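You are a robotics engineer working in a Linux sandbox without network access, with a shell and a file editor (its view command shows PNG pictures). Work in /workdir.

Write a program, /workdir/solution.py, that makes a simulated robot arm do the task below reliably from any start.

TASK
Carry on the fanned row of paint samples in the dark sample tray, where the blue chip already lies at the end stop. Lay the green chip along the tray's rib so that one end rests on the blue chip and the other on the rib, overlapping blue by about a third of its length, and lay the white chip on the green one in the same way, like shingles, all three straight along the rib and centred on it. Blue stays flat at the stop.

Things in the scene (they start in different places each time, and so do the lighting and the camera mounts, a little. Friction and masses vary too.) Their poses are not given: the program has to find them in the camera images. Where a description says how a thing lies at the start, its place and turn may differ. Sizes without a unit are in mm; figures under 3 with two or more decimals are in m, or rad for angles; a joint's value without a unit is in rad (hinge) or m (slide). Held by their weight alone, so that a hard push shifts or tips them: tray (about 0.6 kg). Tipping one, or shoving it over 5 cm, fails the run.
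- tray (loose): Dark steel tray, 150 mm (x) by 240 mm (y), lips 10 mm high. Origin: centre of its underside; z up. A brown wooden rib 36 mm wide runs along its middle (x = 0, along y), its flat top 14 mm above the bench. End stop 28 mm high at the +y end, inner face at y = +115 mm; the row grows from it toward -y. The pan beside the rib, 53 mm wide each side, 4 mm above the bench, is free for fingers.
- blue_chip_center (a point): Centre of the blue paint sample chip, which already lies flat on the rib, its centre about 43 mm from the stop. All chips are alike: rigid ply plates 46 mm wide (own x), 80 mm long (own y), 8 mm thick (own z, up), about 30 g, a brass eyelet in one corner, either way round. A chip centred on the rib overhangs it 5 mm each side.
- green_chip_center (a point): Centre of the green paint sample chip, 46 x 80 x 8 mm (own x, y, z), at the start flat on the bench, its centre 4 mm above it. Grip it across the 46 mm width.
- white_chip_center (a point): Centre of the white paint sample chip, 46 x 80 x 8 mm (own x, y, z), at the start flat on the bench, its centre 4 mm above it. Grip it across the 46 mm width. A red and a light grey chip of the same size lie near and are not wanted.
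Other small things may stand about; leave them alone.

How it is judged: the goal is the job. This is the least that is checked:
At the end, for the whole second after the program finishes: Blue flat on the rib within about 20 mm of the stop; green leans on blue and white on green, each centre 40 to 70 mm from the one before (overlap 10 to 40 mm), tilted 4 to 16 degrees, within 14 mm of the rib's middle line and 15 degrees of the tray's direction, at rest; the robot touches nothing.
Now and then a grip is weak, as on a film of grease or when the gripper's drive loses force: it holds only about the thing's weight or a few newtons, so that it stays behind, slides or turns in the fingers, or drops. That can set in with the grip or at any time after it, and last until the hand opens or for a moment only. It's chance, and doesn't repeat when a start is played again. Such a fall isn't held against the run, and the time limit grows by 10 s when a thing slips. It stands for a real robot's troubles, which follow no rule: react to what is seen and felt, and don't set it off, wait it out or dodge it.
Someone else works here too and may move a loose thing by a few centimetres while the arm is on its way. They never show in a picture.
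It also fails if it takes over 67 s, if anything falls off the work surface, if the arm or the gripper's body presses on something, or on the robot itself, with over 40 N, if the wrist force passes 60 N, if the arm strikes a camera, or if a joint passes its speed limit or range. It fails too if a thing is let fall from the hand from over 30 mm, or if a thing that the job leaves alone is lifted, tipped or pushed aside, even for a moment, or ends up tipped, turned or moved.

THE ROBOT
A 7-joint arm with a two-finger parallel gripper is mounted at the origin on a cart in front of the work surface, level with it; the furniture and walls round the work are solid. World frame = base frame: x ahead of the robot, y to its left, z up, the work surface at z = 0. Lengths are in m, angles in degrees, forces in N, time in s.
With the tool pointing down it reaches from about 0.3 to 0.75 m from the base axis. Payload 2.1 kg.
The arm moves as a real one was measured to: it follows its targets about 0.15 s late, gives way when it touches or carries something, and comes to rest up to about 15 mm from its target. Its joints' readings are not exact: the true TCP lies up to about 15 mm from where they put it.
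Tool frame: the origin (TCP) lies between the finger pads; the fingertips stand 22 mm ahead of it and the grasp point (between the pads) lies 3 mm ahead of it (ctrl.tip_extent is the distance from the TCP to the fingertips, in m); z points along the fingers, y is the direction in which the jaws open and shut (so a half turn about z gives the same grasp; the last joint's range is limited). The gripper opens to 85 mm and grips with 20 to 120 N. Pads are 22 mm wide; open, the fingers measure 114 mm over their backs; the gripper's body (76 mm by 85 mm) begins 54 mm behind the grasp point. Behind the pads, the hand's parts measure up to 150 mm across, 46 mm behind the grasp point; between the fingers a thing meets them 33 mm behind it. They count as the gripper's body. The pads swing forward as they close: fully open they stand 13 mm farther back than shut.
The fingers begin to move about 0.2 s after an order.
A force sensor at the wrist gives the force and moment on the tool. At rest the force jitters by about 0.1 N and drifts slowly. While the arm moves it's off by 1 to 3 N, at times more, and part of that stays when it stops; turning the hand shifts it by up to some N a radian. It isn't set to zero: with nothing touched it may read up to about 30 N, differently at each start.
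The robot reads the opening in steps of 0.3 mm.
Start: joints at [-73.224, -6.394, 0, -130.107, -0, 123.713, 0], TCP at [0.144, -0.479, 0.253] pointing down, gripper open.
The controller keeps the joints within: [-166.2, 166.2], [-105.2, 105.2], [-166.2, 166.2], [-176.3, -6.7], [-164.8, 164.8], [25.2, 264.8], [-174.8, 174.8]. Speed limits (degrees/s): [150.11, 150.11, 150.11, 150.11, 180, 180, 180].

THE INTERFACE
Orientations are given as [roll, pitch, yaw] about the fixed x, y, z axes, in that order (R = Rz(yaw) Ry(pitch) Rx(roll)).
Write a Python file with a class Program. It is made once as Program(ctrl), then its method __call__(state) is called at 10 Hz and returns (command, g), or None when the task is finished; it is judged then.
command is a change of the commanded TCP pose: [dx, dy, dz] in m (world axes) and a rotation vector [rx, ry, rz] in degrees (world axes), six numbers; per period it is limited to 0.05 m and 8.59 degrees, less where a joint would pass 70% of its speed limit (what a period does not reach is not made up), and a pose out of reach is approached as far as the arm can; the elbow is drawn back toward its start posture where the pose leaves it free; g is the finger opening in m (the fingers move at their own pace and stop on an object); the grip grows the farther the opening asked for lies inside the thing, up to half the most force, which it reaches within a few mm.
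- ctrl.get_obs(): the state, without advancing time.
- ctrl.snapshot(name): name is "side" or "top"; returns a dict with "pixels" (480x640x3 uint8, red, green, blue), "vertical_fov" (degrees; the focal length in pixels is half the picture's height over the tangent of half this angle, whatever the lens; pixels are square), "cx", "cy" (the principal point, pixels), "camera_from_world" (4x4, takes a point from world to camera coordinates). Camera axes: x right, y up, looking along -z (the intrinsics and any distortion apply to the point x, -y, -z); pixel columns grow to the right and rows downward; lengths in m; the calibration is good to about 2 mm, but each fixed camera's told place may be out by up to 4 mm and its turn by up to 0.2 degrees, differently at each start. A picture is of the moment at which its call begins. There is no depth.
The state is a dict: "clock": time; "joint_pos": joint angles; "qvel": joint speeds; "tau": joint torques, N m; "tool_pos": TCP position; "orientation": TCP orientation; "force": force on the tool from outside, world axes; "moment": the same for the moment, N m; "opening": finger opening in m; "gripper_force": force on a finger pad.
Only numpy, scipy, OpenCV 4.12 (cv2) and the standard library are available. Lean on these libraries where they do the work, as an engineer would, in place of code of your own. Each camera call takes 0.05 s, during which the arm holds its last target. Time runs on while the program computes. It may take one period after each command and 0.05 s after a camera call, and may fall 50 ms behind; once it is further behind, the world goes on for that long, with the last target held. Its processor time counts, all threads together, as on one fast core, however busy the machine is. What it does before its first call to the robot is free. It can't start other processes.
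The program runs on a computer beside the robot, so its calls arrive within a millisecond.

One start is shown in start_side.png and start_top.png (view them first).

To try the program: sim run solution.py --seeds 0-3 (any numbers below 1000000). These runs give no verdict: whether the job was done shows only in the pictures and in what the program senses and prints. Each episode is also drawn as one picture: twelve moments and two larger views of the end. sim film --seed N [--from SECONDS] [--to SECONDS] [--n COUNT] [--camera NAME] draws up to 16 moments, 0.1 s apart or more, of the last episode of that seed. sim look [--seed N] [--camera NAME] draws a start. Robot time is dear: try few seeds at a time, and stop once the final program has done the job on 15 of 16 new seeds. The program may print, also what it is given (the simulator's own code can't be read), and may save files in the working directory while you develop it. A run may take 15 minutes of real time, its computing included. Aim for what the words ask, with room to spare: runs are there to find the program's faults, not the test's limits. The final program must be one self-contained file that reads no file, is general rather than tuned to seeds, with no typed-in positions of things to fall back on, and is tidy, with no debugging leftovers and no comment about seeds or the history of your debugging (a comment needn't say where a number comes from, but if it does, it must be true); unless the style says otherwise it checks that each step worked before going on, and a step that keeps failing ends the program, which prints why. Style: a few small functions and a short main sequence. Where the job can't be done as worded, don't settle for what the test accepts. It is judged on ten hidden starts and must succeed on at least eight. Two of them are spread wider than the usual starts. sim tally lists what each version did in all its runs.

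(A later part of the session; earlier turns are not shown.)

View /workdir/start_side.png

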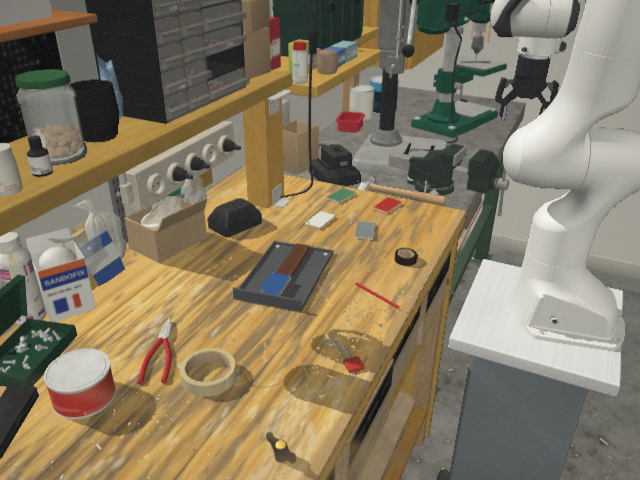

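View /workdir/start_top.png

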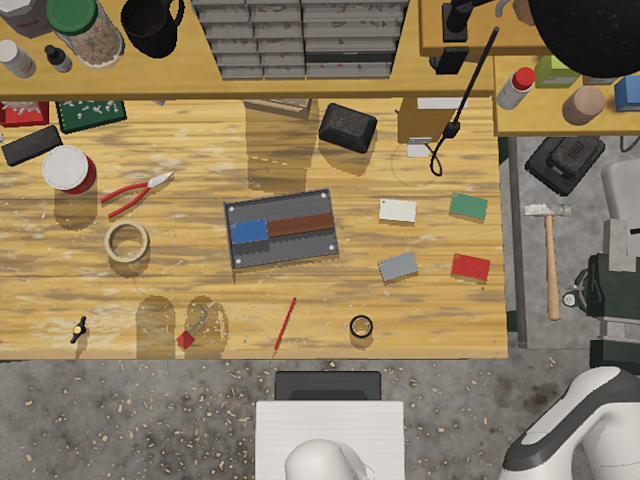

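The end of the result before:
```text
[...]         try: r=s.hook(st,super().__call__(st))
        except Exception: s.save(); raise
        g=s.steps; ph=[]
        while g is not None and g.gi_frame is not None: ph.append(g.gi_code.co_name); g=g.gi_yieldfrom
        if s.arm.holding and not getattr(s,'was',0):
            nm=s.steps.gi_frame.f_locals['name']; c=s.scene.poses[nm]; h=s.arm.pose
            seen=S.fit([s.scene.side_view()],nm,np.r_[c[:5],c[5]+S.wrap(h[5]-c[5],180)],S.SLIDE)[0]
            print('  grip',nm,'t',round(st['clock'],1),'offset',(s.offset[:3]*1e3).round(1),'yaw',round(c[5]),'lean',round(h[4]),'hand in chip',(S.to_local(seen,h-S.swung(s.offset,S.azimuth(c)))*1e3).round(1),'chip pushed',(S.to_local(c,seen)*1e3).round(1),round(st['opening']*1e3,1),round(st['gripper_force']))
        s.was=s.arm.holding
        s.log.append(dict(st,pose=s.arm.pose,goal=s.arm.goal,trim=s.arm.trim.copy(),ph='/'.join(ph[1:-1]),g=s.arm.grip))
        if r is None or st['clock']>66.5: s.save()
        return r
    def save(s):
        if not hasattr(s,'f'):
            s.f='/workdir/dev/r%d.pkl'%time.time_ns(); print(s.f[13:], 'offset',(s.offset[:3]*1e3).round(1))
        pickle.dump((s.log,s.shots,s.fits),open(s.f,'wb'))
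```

```bash
cd /workdir && sed -n 278,295p solution.py; awk 'length>110{print FILENAME": "FNR": "length}' solution.py; for c in $(grep -oE '^[A-Z_, ]+ =' solution.py | tr -d '=,' ); do echo $c $(grep -cw $c solution.py); done | awk '$2<2'
```

```bash
cd /workdir && sim run solution.py --seeds 200-203
```

```text
    drawn = drawn[reach:-reach, reach:-reach]
    misfit = (cv2.matchTemplate(known, drawn ** 2, cv2.TM_CCORR)
              - 2 * cv2.matchTemplate(known * black, drawn, cv2.TM_CCORR))
    return (np.array(cv2.minMaxLoc(misfit)[2][::-1]) - reach) / 1000


class Scene:
    """Where the things lie, in the top camera's frame. It is made while all chips lie flat."""

    def __init__(self, ctrl):
        self.ctrl, self.poses = ctrl, {}
        top, side = View(ctrl.snapshot("top")), View(ctrl.snapshot("side"))
        one = locate(top, "plain", THICK)
        pair = one, locate(top, "plain", THICK, avoid=one)
        self.grey, self.poses["white"] = sorted(pair, key=lambda chip: whiteness(top, chip))
        self.find_row(top)
        scorers = [(side.scorer(name, pose), pose) for name, pose in self.poses.items()]
        self.side_shift = side.shift = maximise(
```

```text
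seed 200: ran (33.59 s, 0.49 s of it while the program computed)
  peaks (forces smoothed over 0.04 s; joint_speed as a share of its limit): {'wrist_N': 9.4, 'joint_speed': 0.45}
  printed:
    Laid green, off by [ 0.6  2.  -0.1 -2.1] (along, across, up, turn)
    Laid white, off by [ 2.1  0.2  0.8 -0.9] (along, across, up, turn)
seed 201: ran (30.36 s, 0.46 s of it while the program computed)
  peaks (forces smoothed over 0.04 s; joint_speed as a share of its limit): {'wrist_N': 8.9, 'joint_speed': 0.47}
  printed:
    Laid green, off by [-1.   3.7  0.2 -1.1] (along, across, up, turn)
    Laid white, off by [-2.2 -1.3  0.4 -0.2] (along, across, up, turn)
seed 202: ran (39.26 s, 0.46 s of it while the program computed)
  peaks (forces smoothed over 0.04 s; joint_speed as a share of its limit): {'wrist_N': 11.31, 'joint_speed': 0.44}
  printed:
    Laid green, off by [ 0.7  3.  -0.1 -1.8] (along, across, up, turn)
    Laid white, off by [2.3 1.9 1.  0.1] (along, across, up, turn)
seed 203: ran (64.17 s, 0.97 s of it while the program computed)
  peaks (forces smoothed over 0.04 s; joint_speed as a share of its limit): {'wrist_N': 20.1, 'joint_speed': 0.53}; upsets: ['green_chip was moved 23 mm at 2.0 s']
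  printed:
    Trying green again: it no longer lies where it did
    Trying white again: the fingers did not shut firmly on its width
    Trying white again: the fingers did not shut firmly on its width
    Trying white again: the fingers did not shut firmly on its width
    Trying white again: the fingers did not shut firmly on its width
    Stopped: white is not in place, and the tries or the time have run out
seed 200 drawn, picture: /workdir/pics/film_40_200.png
seed 201 drawn, picture: /workdir/pics/film_40_201.png
seed 202 drawn, picture: /workdir/pics/film_40_202.png
seed 203 drawn, picture: /workdir/pics/film_40_203.png
4 run
```

View /workdir/pics/film_40_203.png

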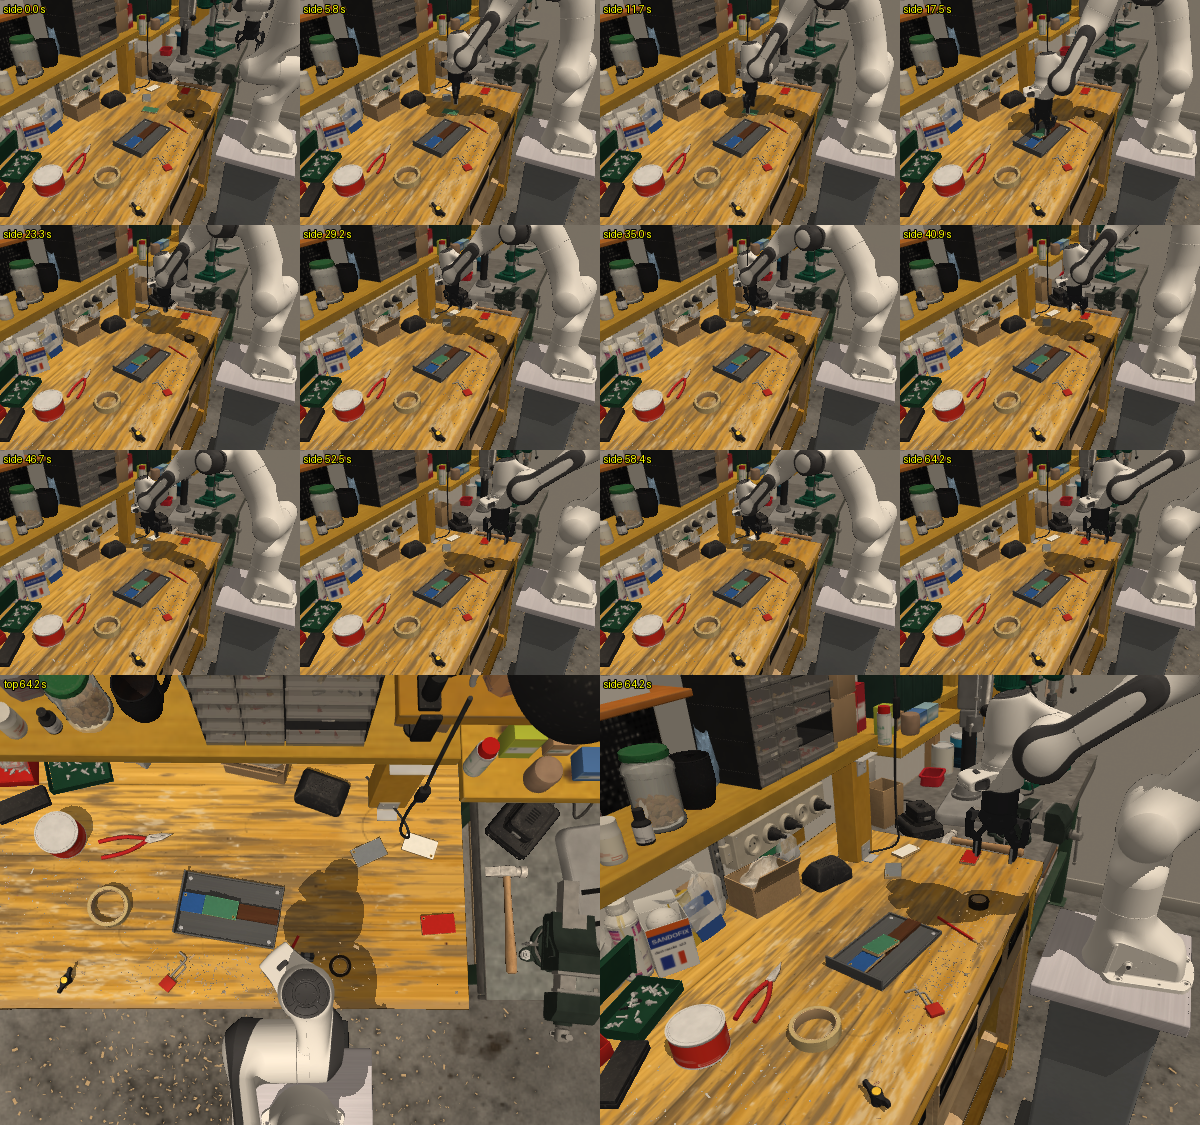

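```bash
cd /workdir && sim film --seed 203 --from 23 --to 28 --n 12 --camera side; cat dev/an.py
```

```text
picture: /workdir/pics/part_1_203.png
from vis import *
import glob
def load(k): return pickle.load(open(sorted(glob.glob('/workdir/dev/r1*.pkl'))[k] if k<1000 else glob.glob(f'/workdir/dev/r1*{k}.pkl')[0],'rb'))
if __name__=='__main__':
  ims=[]
  for k in map(int,sys.argv[1].split(',')):
    log,shots,fits=load(k); last=None; print('==',k)
    if 'p' in sys.argv[2]:
        print(' '.join(f"{l['clock']:.1f}:{l['ph']}" for l,m in zip(log,[{'ph':0}]+log) if l['ph']!=m['ph']))
    if 'l' in sys.argv[2]:
        for l in log:
            if float(sys.argv[3])<=l['clock']<=float(sys.argv[4]): print(round(l['clock'],1),l['ph'],l['goal']*U,(l['pose']-l['goal'])*U,l['force']-log[0]['force'],round(l['opening']*1e3,1),round(l['gripper_force']))
    for j,f in enumerate(fits):
        if f['where'] in('pick','touch_chip','lay','slot') or (f['where']=='look' and f['name']!='tray' and f['name']!='plain' and len(f['views'])==1):
            if 'f' in sys.argv[2]: print(round(f['t'],1),f['where'],f['name'],f['pose']*U,'d',(f['pose']-f['start'])*U,round(f['match'],2),'hand',f['hand']*U)
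            if f['name']!='tray' and f['pose'][2]>(.012 if f['where']=='look' else 0):
                for i,sh in f['views']: ims.append(crop(View(shots[i][1],sh),f['pose'],[(f['name'],f['pose'])],w=70,h=56,k=4,text=f"{k} {f['t']:.1f} {f['where']} {f['match']:.2f}"))
  sheet(ims,3)
```

View /workdir/pics/part_1_203.png

```bash
cd /workdir && sim run dev/rec.py --seeds 203
```

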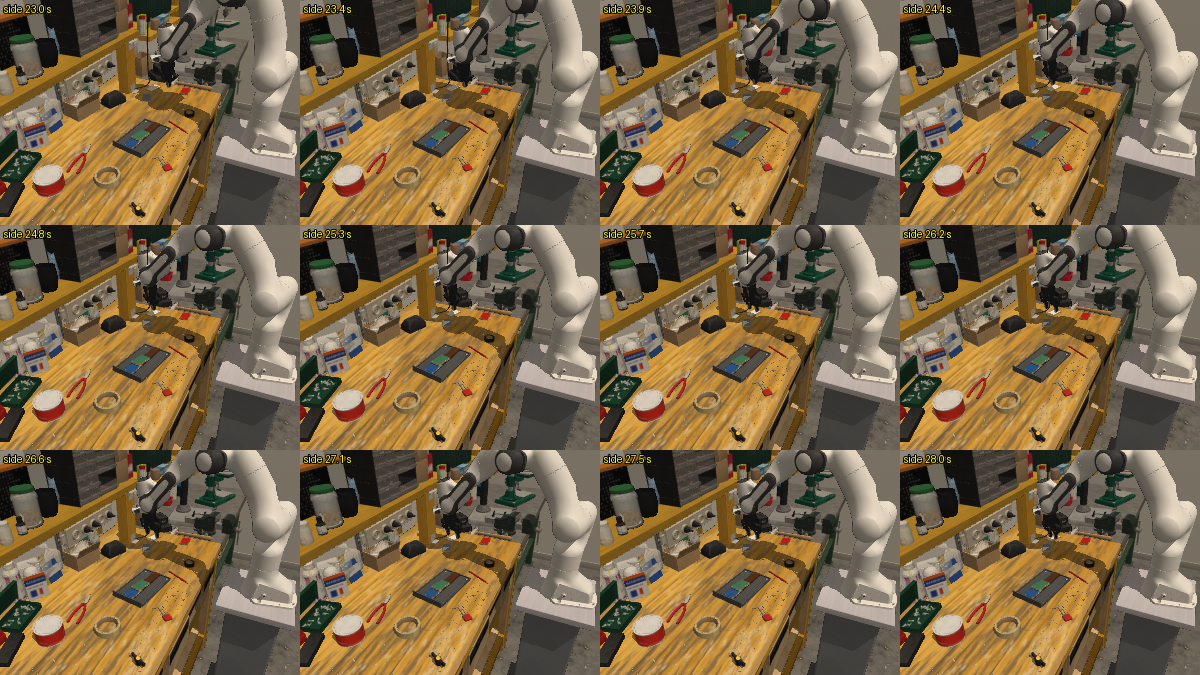

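```text
seed 203: ran (64.03 s, 1.08 s of it while the program computed)
  peaks (forces smoothed over 0.04 s; joint_speed as a share of its limit): {'wrist_N': 21.73, 'joint_speed': 0.5}; upsets: ['green_chip was moved 23 mm at 2.0 s']
  printed:
    Trying green again: it no longer lies where it did
      look t 6.9 [array([-209.2,  -86.9,   11.5,  -73.6]), array([-183.7, -227.6,    7.6,   -9.3])]
      grip green t 13.5 offset [  4.5 -11.8   3.1] yaw 7 lean 0 hand in chip [-1.   0.5 -6.4] chip pushed [ 1.7 -0.5  0. ] 44.1 61
      look t 21.3 [array([-3.1,  0.3,  0.6, -0.3]), array([-388.7, -228. ,   38.7,   -9.2])]
    Trying white again: the fingers did not shut firmly on its width
      look t 31.7 [array([-3.1,  0.4,  0.6, -0.5]), array([-388.7, -227.9,   38.7,   -9.1])]
    Trying white again: the fingers did not shut firmly on its width
      look t 41.9 [array([-2.8,  0.3,  0.6, -0.4]), array([-388.7, -227.9,   38.7,   -9.2])]
    Trying white again: the fingers did not shut firmly on its width
      look t 52.1 [array([-3. ,  0.3,  0.5, -0.3]), array([-388.8, -227.8,   38.8,   -9.3])]
    Trying white again: the fingers did not shut firmly on its width
      look t 62.4 [array([-3.1,  0.3,  0.5, -0.4]), array([-388.9, -227.6,   38.8,   -9.3])]
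    Stopped: white is not in place, and the tries or the time have run out
    r1799217925493601048.pkl offset [  4.5 -11.8   3.1]
seed 203 drawn, picture: /workdir/pics/film_41_203.png
1 run
```

```bash
cd /workdir/dev && python an.py 1048 pfl 23.5 30
```

```text
== 1048
0.0:pick/touch_chip/travel/move 2.7:pick/touch_chip/wait 2.9:pick/touch_chip/descend 4.5:pick/touch_chip/descend/wait 4.6:park/move 5.2:park/travel/move 6.8:park/wait 6.9:pick/touch_chip/travel/move 8.7:pick/touch_chip/wait 8.9:pick/touch_chip/descend 10.4:pick/touch_chip/descend/wait 10.5:pick/move 11.2:pick/descend 12.9:pick/wait 13.5:pick/move 13.9:pick/wait 14.1:pick/move 14.6:lay/travel/move 16.0:lay/wait 16.3:lay/move 16.7:lay/descend 18.7:lay/descend/wait 18.8:park/wait 19.2:park/move 19.7:park/travel/move 21.2:park/wait 21.3:pick/touch_chip/travel/move 24.1:pick/touch_chip/wait 24.3:pick/touch_chip/descend 24.9:pick/touch_chip/descend/wait 25.0:pick/move 25.8:pick/descend 27.6:pick/wait 28.2:park/wait 28.6:park/move 29.1:park/travel/move 31.6:park/wait 31.7:pick/touch_chip/travel/move 34.5:pick/touch_chip/wait 34.7:pick/touch_chip/descend 35.2:pick/touch_chip/descend/wait 35.3:pick/move 36.1:pick/descend 37.8:pick/wait 38.4:park/wait 38.8:park/move 39.3:park/travel/move 41.8:park/wait 41.9:pick/touch_chip/travel/move 44.7:pick/touch_chip/wait 44.9:pick/touch_chip/descend 45.4:pick/touch_chip/descend/wait 45.5:pick/move 46.3:pick/descend 48.0:pick/wait 48.6:park/wait 49.0:park/move 49.5:park/travel/move 52.0:park/wait 52.1:pick/touch_chip/travel/move 54.9:pick/touch_chip/wait 55.1:pick/touch_chip/descend 55.7:pick/touch_chip/descend/wait 55.8:pick/move 56.6:pick/descend 58.3:pick/wait 58.9:park/wait 59.3:park/move 59.8:park/travel/move 62.3:park/wait 62.4:
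23.6 pick/touch_chip/travel/move [ 584.6 -289.4   43.1    0.    12.    71.8] [-30.9   3.6  -2.   -1.7  -1.4   1.5] [-0.   0.7 -0.4] 0.0 0
23.7 pick/touch_chip/travel/move [ 601.6 -289.4   43.1    0.    12.    71.8] [-38.1   3.9   1.4  -1.9  -1.4   1.6] [-0.1 -0.7 -0.8] 0.0 0
23.8 pick/touch_chip/travel/move [ 616.1 -289.4   43.1    0.    12.    71.8] [-37.9   4.8   3.9  -2.   -1.2   1.7] [ 0.7 -0.3  0.5] 0.0 0
23.9 pick/touch_chip/travel/move [ 625.8 -289.4   43.1    0.    12.    71.8] [-30.9   5.1   4.6  -2.   -1.    1.9] [ 0.3  0.5 -0.3] 0.0 0
24.0 pick/touch_chip/travel/move [ 629.2 -289.4   43.1    0.    12.    71.8] [-18.3   4.5   3.6  -2.   -0.7   2. ] [ 0.6  0.6 -0.3] 0.0 0
24.1 pick/touch_chip/wait [ 629.2 -289.4   43.1    0.    12.    71.8] [-5.4  3.5  1.6 -1.9 -0.6  2. ] [1.8 0.5 0.2] 0.0 0
24.2 pick/touch_chip/wait [ 629.2 -289.4   43.1    0.    12.    71.8] [ 2.5  2.1 -0.7 -1.8 -0.5  2. ] [1.1 0.2 0. ] 0.0 0
24.3 pick/touch_chip/descend [ 629.2 -289.4   41.1    0.    12.    71.8] [ 1.3  1.4 -0.9 -1.2 -0.4  2. ] [-4.6  0.3  0.4] 0.0 0
24.4 pick/touch_chip/descend [ 629.2 -289.4   39.1    0.    12.    71.8] [ 0.7  1.3  0.8 -1.1 -0.4  1.9] [-4.7  0.7 -0.1] 0.0 0
24.5 pick/touch_chip/descend [ 629.2 -289.4   37.1    0.    12.    71.8] [-0.1  1.4  3.1 -0.8 -0.4  1.9] [-5.6  1.9  0.7] 0.0 0
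24.6 pick/touch_chip/descend [ 629.2 -289.4   35.1    0.    12.    71.8] [-1.5  1.6  5.2 -0.5 -0.4  1.7] [-7.8  2.   1.6] 0.0 0
24.7 pick/touch_chip/descend [ 629.2 -289.4   33.1    0.    12.    71.8] [-3.   1.8  6.9 -0.1 -0.4  1.3] [-9.8  1.9  2.3] 0.0 0
24.8 pick/touch_chip/descend [ 629.2 -289.4   31.1    0.    12.    71.8] [-4.3  1.7  7.9  0.2 -0.4  0.8] [-11.4   2.2   2.7] 0.0 0
24.9 pick/touch_chip/descend/wait [ 629.2 -289.4   36.9    0.    12.    71.8] [-5.2  0.9  0.   0.4 -0.3  0.3] [-13.4   1.7   3.1] 0.0 0
25.0 pick/move [ 629.2 -289.4   38.9    0.    12.    71.8] [-5.8 -0.2 -4.6  0.5 -0.3 -0. ] [-15.7   2.    3.6] 0.0 0
25.1 pick/move [ 629.2 -289.4   42.9    0.    12.    71.8] [-6.9 -0.8 -9.6  0.8 -0.2 -0.2] [-14.    2.4  -0.6] 0.0 0
25.2 pick/move [ 629.2 -289.4   44.9    0.    12.    71.8] [ -7.7  -0.7 -11.2   1.   -0.1  -0.2] [-16.3   3.1  -0.2] 0.0 0
25.3 pick/move [ 628.3 -287.    44.9    0.    12.    71.8] [ -7.4  -3.  -10.9   1.2  -0.1  -0.2] [-20.5   4.1   0.5] 0.0 0
25.4 pick/move [ 625.9 -280.8   44.9    0.    12.    71.8] [ -5.6  -9.1 -10.5   1.4  -0.1  -0.2] [-19.9   3.6  -0.8] 0.0 0
25.5 pick/move [ 622.9 -273.1   44.9    0.    12.    71.8] [ -2.8 -16.7 -10.4   1.5  -0.1  -0.2] [-18.7   1.2  -0.8] 0.0 0
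25.6 pick/move [ 620.5 -266.8   44.9    0.    12.    71.8] [ -0.7 -22.3 -10.3   1.6  -0.   -0.4] [-20.2  -1.5  -0.6] 13.2 0
25.7 pick/move [ 619.6 -264.4   44.9    0.    12.    71.8] [ -0.3 -22.7 -10.3   1.5  -0.   -1. ] [-17.3  -4.6  -1.3] 28.1 0
25.8 pick/descend [ 619.6 -264.4   42.9    0.    12.    71.8] [ -0.7 -17.1  -8.3   1.6  -0.   -1.4] [-15.5  -4.1  -1.2] 43.4 0
25.9 pick/descend [ 619.6 -264.4   40.9    0.    12.    71.8] [ -1.  -10.1  -6.1   1.7  -0.   -1.5] [-14.7  -2.4  -1.7] 58.0 0
26.0 pick/descend [ 619.6 -264.4   38.9    0.    12.    71.8] [-1.1 -4.7 -3.3  1.7 -0.1 -1.3] [-12.3  -2.7  -1.4] 69.8 0
26.1 pick/descend [ 619.6 -264.4   36.9    0.    12.    71.8] [-1.  -0.3  0.   1.8 -0.1 -1. ] [-10.9  -2.1  -1.5] 69.8 0
26.2 pick/descend [ 619.6 -264.4   34.9    0.    12.    71.8] [-0.4  3.3  3.5  1.7 -0.2 -0.7] [-9.  -1.7 -1.8] 69.8 0
26.3 pick/descend [ 619.6 -264.4   32.9    0.    12.    71.8] [ 1.5  5.6  6.3  1.1 -0.3 -0.5] [-7.1 -1.3 -0.9] 69.8 0
26.4 pick/descend [ 619.6 -264.4   30.9    0.    12.    71.8] [ 4.   6.4  7.9  0.4 -0.4 -0.4] [-4.  -0.3 -1.2] 69.8 0
26.5 pick/descend [ 619.6 -264.4   30.9    0.    12.    71.8] [ 6.3  6.   7.  -0.4 -0.5 -0.3] [-0.4  0.3 -0.4] 69.8 0
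26.6 pick/descend [ 619.6 -264.4   30.9    0.    12.    71.8] [ 7.7  5.4  6.2 -0.9 -0.5 -0.2] [1.3 0.8 0. ] 69.8 0
26.7 pick/descend [ 619.6 -264.4   30.9    0.    12.    71.8] [ 7.2  4.4  5.2 -1.1 -0.4 -0.1] [ 1.   0.3 -0. ] 69.8 0
26.8 pick/descend [ 619.6 -264.4   30.9    0.    12.    71.8] [ 5.   2.7  3.9 -0.9 -0.2 -0.1] [ 1.5  0.1 -0. ] 69.8 0
26.9 pick/descend [ 619.6 -264.4   30.9    0.    12.    71.8] [ 2.5  1.   2.7 -0.7 -0.  -0.1] [ 1.  -0.1  0.2] 69.8 0
27.0 pick/descend [ 619.6 -264.4   28.9    0.    12.    71.8] [ 0.7  0.   3.7 -0.6  0.  -0.2] [ 1.   0.4 -0.4] 69.8 0
27.1 pick/descend [ 619.6 -264.4   26.9    0.    12.    71.8] [-0.2 -0.3  5.1 -0.5  0.1 -0.2] [1.1 0.7 0. ] 69.8 0
27.2 pick/descend [ 619.6 -264.4   25.1    0.    12.    71.8] [-0.9 -0.1  6.2 -0.4  0.1 -0.2] [1.7 0.5 0.5] 69.8 0
27.3 pick/descend [ 619.6 -264.4   25.1    0.    12.    71.8] [-1.7  0.1  4.8 -0.2  0.1 -0.1] [1.  0.2 0.2] 69.8 0
27.4 pick/descend [ 619.6 -264.4   25.1    0.    12.    71.8] [-2.8  0.4  2.4 -0.   0.1 -0.1] [1.4 0.6 0.2] 69.8 0
27.5 pick/descend [ 619.6 -264.4   25.1    0.    12.    71.8] [-3.8  0.6  0.2  0.2  0.1 -0.1] [1.3 0.2 0.4] 69.8 0
27.6 pick/wait [ 619.6 -264.4   25.1    0.    12.    71.8] [-4.2  0.7 -0.6  0.2  0.1 -0. ] [ 1.2  0.4 -0.2] 69.8 0
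27.7 pick/wait [ 619.6 -264.4   25.1    0.    12.    71.8] [-4.   0.7 -0.6  0.2  0.1 -0. ] [1.1 0.  0.1] 69.8 0
27.8 pick/wait [ 619.6 -264.4   25.1    0.    12.    71.8] [-3.8  0.7 -0.5  0.2  0.1 -0. ] [1.3 0.4 0.2] 69.8 0
27.9 pick/wait [ 619.6 -264.4   25.1    0.    12.    71.8] [-3.8  0.7 -0.5  0.2  0.1 -0. ] [1.  0.3 0.1] 57.0 0
28.0 pick/wait [ 619.6 -264.4   25.1    0.    12.    71.8] [-3.8  0.7 -0.5  0.2  0.1 -0. ] [ 1.2  0.2 -0. ] 42.0 0
28.1 pick/wait [ 619.6 -264.4   25.1    0.    12.    71.8] [-3.8  0.7 -0.5  0.2  0.1 -0. ] [1.2 0.3 0.1] 33.9 0
28.2 park/wait [ 619.6 -264.4   25.1    0.    12.    71.8] [-3.8  0.7 -0.5  0.2  0.1 -0. ] [1.2 0.3 0.2] 33.9 0
28.3 park/wait [ 619.6 -264.4   25.1    0.    12.    71.8] [-3.8  0.7 -0.5  0.2  0.1 -0. ] [1.1 0.4 0.1] 33.9 0
28.4 park/wait [ 619.6 -264.4   25.1    0.    12.    71.8] [-3.8  0.7 -0.5  0.2  0.1 -0. ] [1.2 0.3 0.1] 33.9 0
28.5 park/wait [ 619.6 -264.4   25.1    0.    12.    71.8] [-3.8  0.6 -0.5  0.2  0.1 -0. ] [1.2 0.3 0.2] 47.1 0
28.6 park/move [ 619.6 -264.4   28.5    0.    12.    71.8] [-3.8  0.6 -3.8  0.2  0.1 -0. ] [1.1 0.3 0.1] 62.0 0
28.7 park/move [ 619.6 -264.4   37.2    0.    12.    71.8] [ -3.7   0.6 -12.6   0.1   0.1  -0.1] [ 1.2  0.4 -0.1] 69.8 0
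28.8 park/move [ 619.6 -264.4   48.     0.    12.    71.8] [ -3.    0.4 -22.7   0.1   0.1  -0.1] [ 0.8  0.3 -0.2] 69.8 0
28.9 park/move [ 619.6 -264.4   56.8    0.    12.    71.8] [  0.2  -0.5 -28.6  -0.3   0.1  -0.1] [ 0.4  0.6 -0.8] 69.8 0
29.0 park/move [ 619.6 -264.4   60.1    0.    12.    71.8] [  5.   -1.7 -25.1  -1.1   0.1  -0.2] [ 0.9  0.2 -0.5] 69.8 0
29.1 park/travel/move [ 616.6 -264.4   60.1    0.    12.    71.8] [ 12.   -2.8 -15.   -1.9   0.   -0.4] [ 1.3 -0.2 -0. ] 69.8 0
29.2 park/travel/move [ 607.9 -264.4   60.1    0.    12.    71.8] [21.8 -3.5 -6.1 -2.1  0.  -0.6] [0.9 0.8 1.1] 69.8 0
29.3 park/travel/move [ 595.  -264.4   60.1    0.    12.    71.8] [34.  -3.6 -2.4 -2.1  0.1 -0.7] [1.9 0.5 0.9] 69.8 0
29.4 park/travel/move [ 579.8 -264.4   60.1    0.    12.    71.8] [44.  -3.5 -4.5 -1.6  0.1 -0.7] [1.9 0.8 0.1] 69.8 0
29.5 park/travel/move [ 564.6 -264.4   60.1    0.    12.    71.8] [47.6 -4.2 -8.3 -0.6  0.3 -0.8] [ 1.4  0.7 -0.4] 69.8 0
29.6 park/travel/move [ 551.7 -264.4   60.1    0.    12.    71.8] [45.4 -5.5 -9.7  0.3  0.6 -0.8] [ 2.  -0.1 -0.9] 69.8 0
29.7 park/travel/move [ 543.  -264.4   60.1    0.    12.    71.8] [38.5 -6.6 -8.9  0.6  0.8 -0.8] [ 1.   0.7 -0.5] 69.8 0
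29.8 park/travel/move [ 540.  -264.4   60.1    0.    12.    71.8] [26.1 -6.5 -7.5  0.7  0.9 -0.8] [1.1 0.8 0.5] 69.8 0
29.9 park/travel/move [ 537.8 -262.2   61.1    0.    11.9   72. ] [15.5 -7.7 -7.3  0.7  0.9 -0.9] [-0.3  1.1  0.4] 69.8 0
4.6 touch_chip green [526.5 -21.    8.    0.    0.    7.1] d [-10.6  20.4   0.    0.    0.    0.4] 0.81 hand [538.5 -41.2  13.2   0.   -0.1   6.6]
6.9 look white [ 629.8 -276.9    8.     0.     0.    71.7] d [ 0.2  0.1  0.   0.   0.  -0.2] 0.81 hand [296.9   1.4 177.3   0.5  -0.9  87.7]
6.9 look green [527.6 -21.2   8.    0.    0.    7.5] d [ 0.1 -0.   0.   0.   0.  -0.1] 0.89 hand [296.9   1.4 177.3   0.5  -0.9  87.7]
10.5 touch_chip green [527.7 -21.1   8.    0.    0.    6.7] d [ 0.   0.1  0.   0.   0.  -0.8] 0.59 hand [528.  -21.4  13.5  -0.2  -0.2   7.1]
10.5 pick fingers [524.   -9.4  10.4  -0.2  -0.2   7.1] d [-4. 12.  0.  0.  0.  0.] 0 hand [528.  -21.4  13.5  -0.2  -0.2   7.1]
16.3 lay green [478.8 200.4  50.5   0.   -8.6  80.7] d [5.8 2.4 0.  0.  0.  0. ] 0.71 hand [481.8 189.8  46.8   1.3  -7.8  80.7]
16.3 slot tray [472.6 178.2   0.    0.    0.   81.3] d [ 1.1 -0.6  0.   0.   0.   0.6] 0.78 hand [481.8 189.8  46.8   1.3  -7.8  80.7]
18.8 lay green [475.  198.8  28.    0.   -8.6  81. ] d [-0.5  0.1  0.   0.   0.   0. ] 0.73 hand [478.6 188.2  23.9  -0.3  -8.7  81. ]
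18.8 slot tray [472.6 178.2   0.    0.    0.   81.3] d [ 1.1 -0.6  0.   0.   0.   0.6] 0.83 hand [478.6 188.2  23.9  -0.3  -8.7  81. ]
21.3 look white [ 629.8 -276.8    8.     0.     0.    71.8] d [ 0.2  0.1  0.   0.   0.  -0.2] 0.81 hand [297.1   7.3 177.9  -0.5  -1.2  89.3]
21.3 look green [473.8 197.5  28.1   0.   -6.8  80.7] d [-0.7 -0.3  0.   0.   0.   0.6] 0.95 hand [297.1   7.3 177.9  -0.5  -1.2  89.3]
25.0 touch_chip white [ 628.7 -276.7    8.     0.     0.    72.4] d [-1.1  0.1  0.   0.   0.   0.5] 0.72 hand [ 623.4 -289.6   34.3    0.5   11.7   71.8]
25.0 pick fingers [ 633.1 -302.    11.6    0.5   11.7   71.8] d [  9. -25.   0.   0.   0.   0.] 0 hand [ 623.4 -289.6   34.3    0.5   11.7   71.8]
31.7 look white [ 629.8 -276.8    8.     0.     0.    71.9] d [ 0.2  0.1  0.   0.   0.  -0. ] 0.81 hand [293.1  -8.2 178.6  -0.7   1.9  89.2]
31.7 look green [473.7 197.4  28.1   0.   -7.   80.5] d [-0.8 -0.3  0.   0.   0.   0.1] 0.95 hand [293.1  -8.2 178.6  -0.7   1.9  89.2]
35.3 touch_chip white [ 628.9 -277.1    8.     0.     0.    73.5] d [-0.9 -0.3  0.   0.   0.   1.5] 0.73 hand [ 623.5 -289.7   36.6    0.4   12.    72. ]
35.3 pick fingers [ 633.2 -302.1   11.6    0.4   12.    72. ] d [  9. -25.   0.   0.   0.   0.] 0 hand [ 623.5 -289.7   36.6    0.4   12.    72. ]
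41.9 look white [ 629.8 -276.8    8.     0.     0.    71.8] d [0.2 0.2 0.  0.  0.  0. ] 0.8 hand [293.3  -8.4 178.9  -1.1   2.3  88.3]
41.9 look green [473.7 197.4  28.2   0.   -7.   80.6] d [-0.7 -0.3  0.   0.   0.   0.5] 0.95 hand [293.3  -8.4 178.9  -1.1   2.3  88.3]
45.5 touch_chip white [ 628.8 -277.2    8.     0.     0.    73.3] d [-1.  -0.4  0.   0.   0.   1.5] 0.74 hand [ 622.8 -289.9   37.1    0.2   12.4   70.9]
45.5 pick fingers [ 632.5 -302.2   11.6    0.2   12.4   70.9] d [  9. -25.   0.   0.   0.   0.] 0 hand [ 622.8 -289.9   37.1    0.2   12.4   70.9]
52.1 look white [ 629.8 -276.9    8.     0.     0.    71.7] d [ 0.2  0.   0.   0.   0.  -0.1] 0.81 hand [293.4  -7.8 178.6  -1.1   2.   88.3]
52.1 look green [473.7 197.5  28.1   0.   -7.1  80.7] d [-0.7 -0.3  0.   0.   0.   0.7] 0.95 hand [293.4  -7.8 178.6  -1.1   2.   88.3]
55.8 touch_chip white [ 628.9 -276.9    8.     0.     0.    73.2] d [-0.8 -0.   0.   0.   0.   1.5] 0.71 hand [ 622.4 -289.4   34.5    0.4   12.1   70.9]
55.8 pick fingers [ 632.  -301.8   11.6    0.4   12.1   70.9] d [  9. -25.   0.   0.   0.   0.] 0 hand [ 622.4 -289.4   34.5    0.4   12.1   70.9]
62.4 look white [ 629.8 -276.9    8.     0.     0.    71.7] d [ 0.2  0.   0.   0.   0.  -0. ] 0.8 hand [293.4  -8.4 178.8  -1.1   2.2  88.5]
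62.4 look green [473.7 197.4  28.1   0.   -7.   80.7] d [-0.7 -0.3  0.   0.   0.   0.3] 0.95 hand [293.4  -8.4 178.8  -1.1   2.2  88.5]
```

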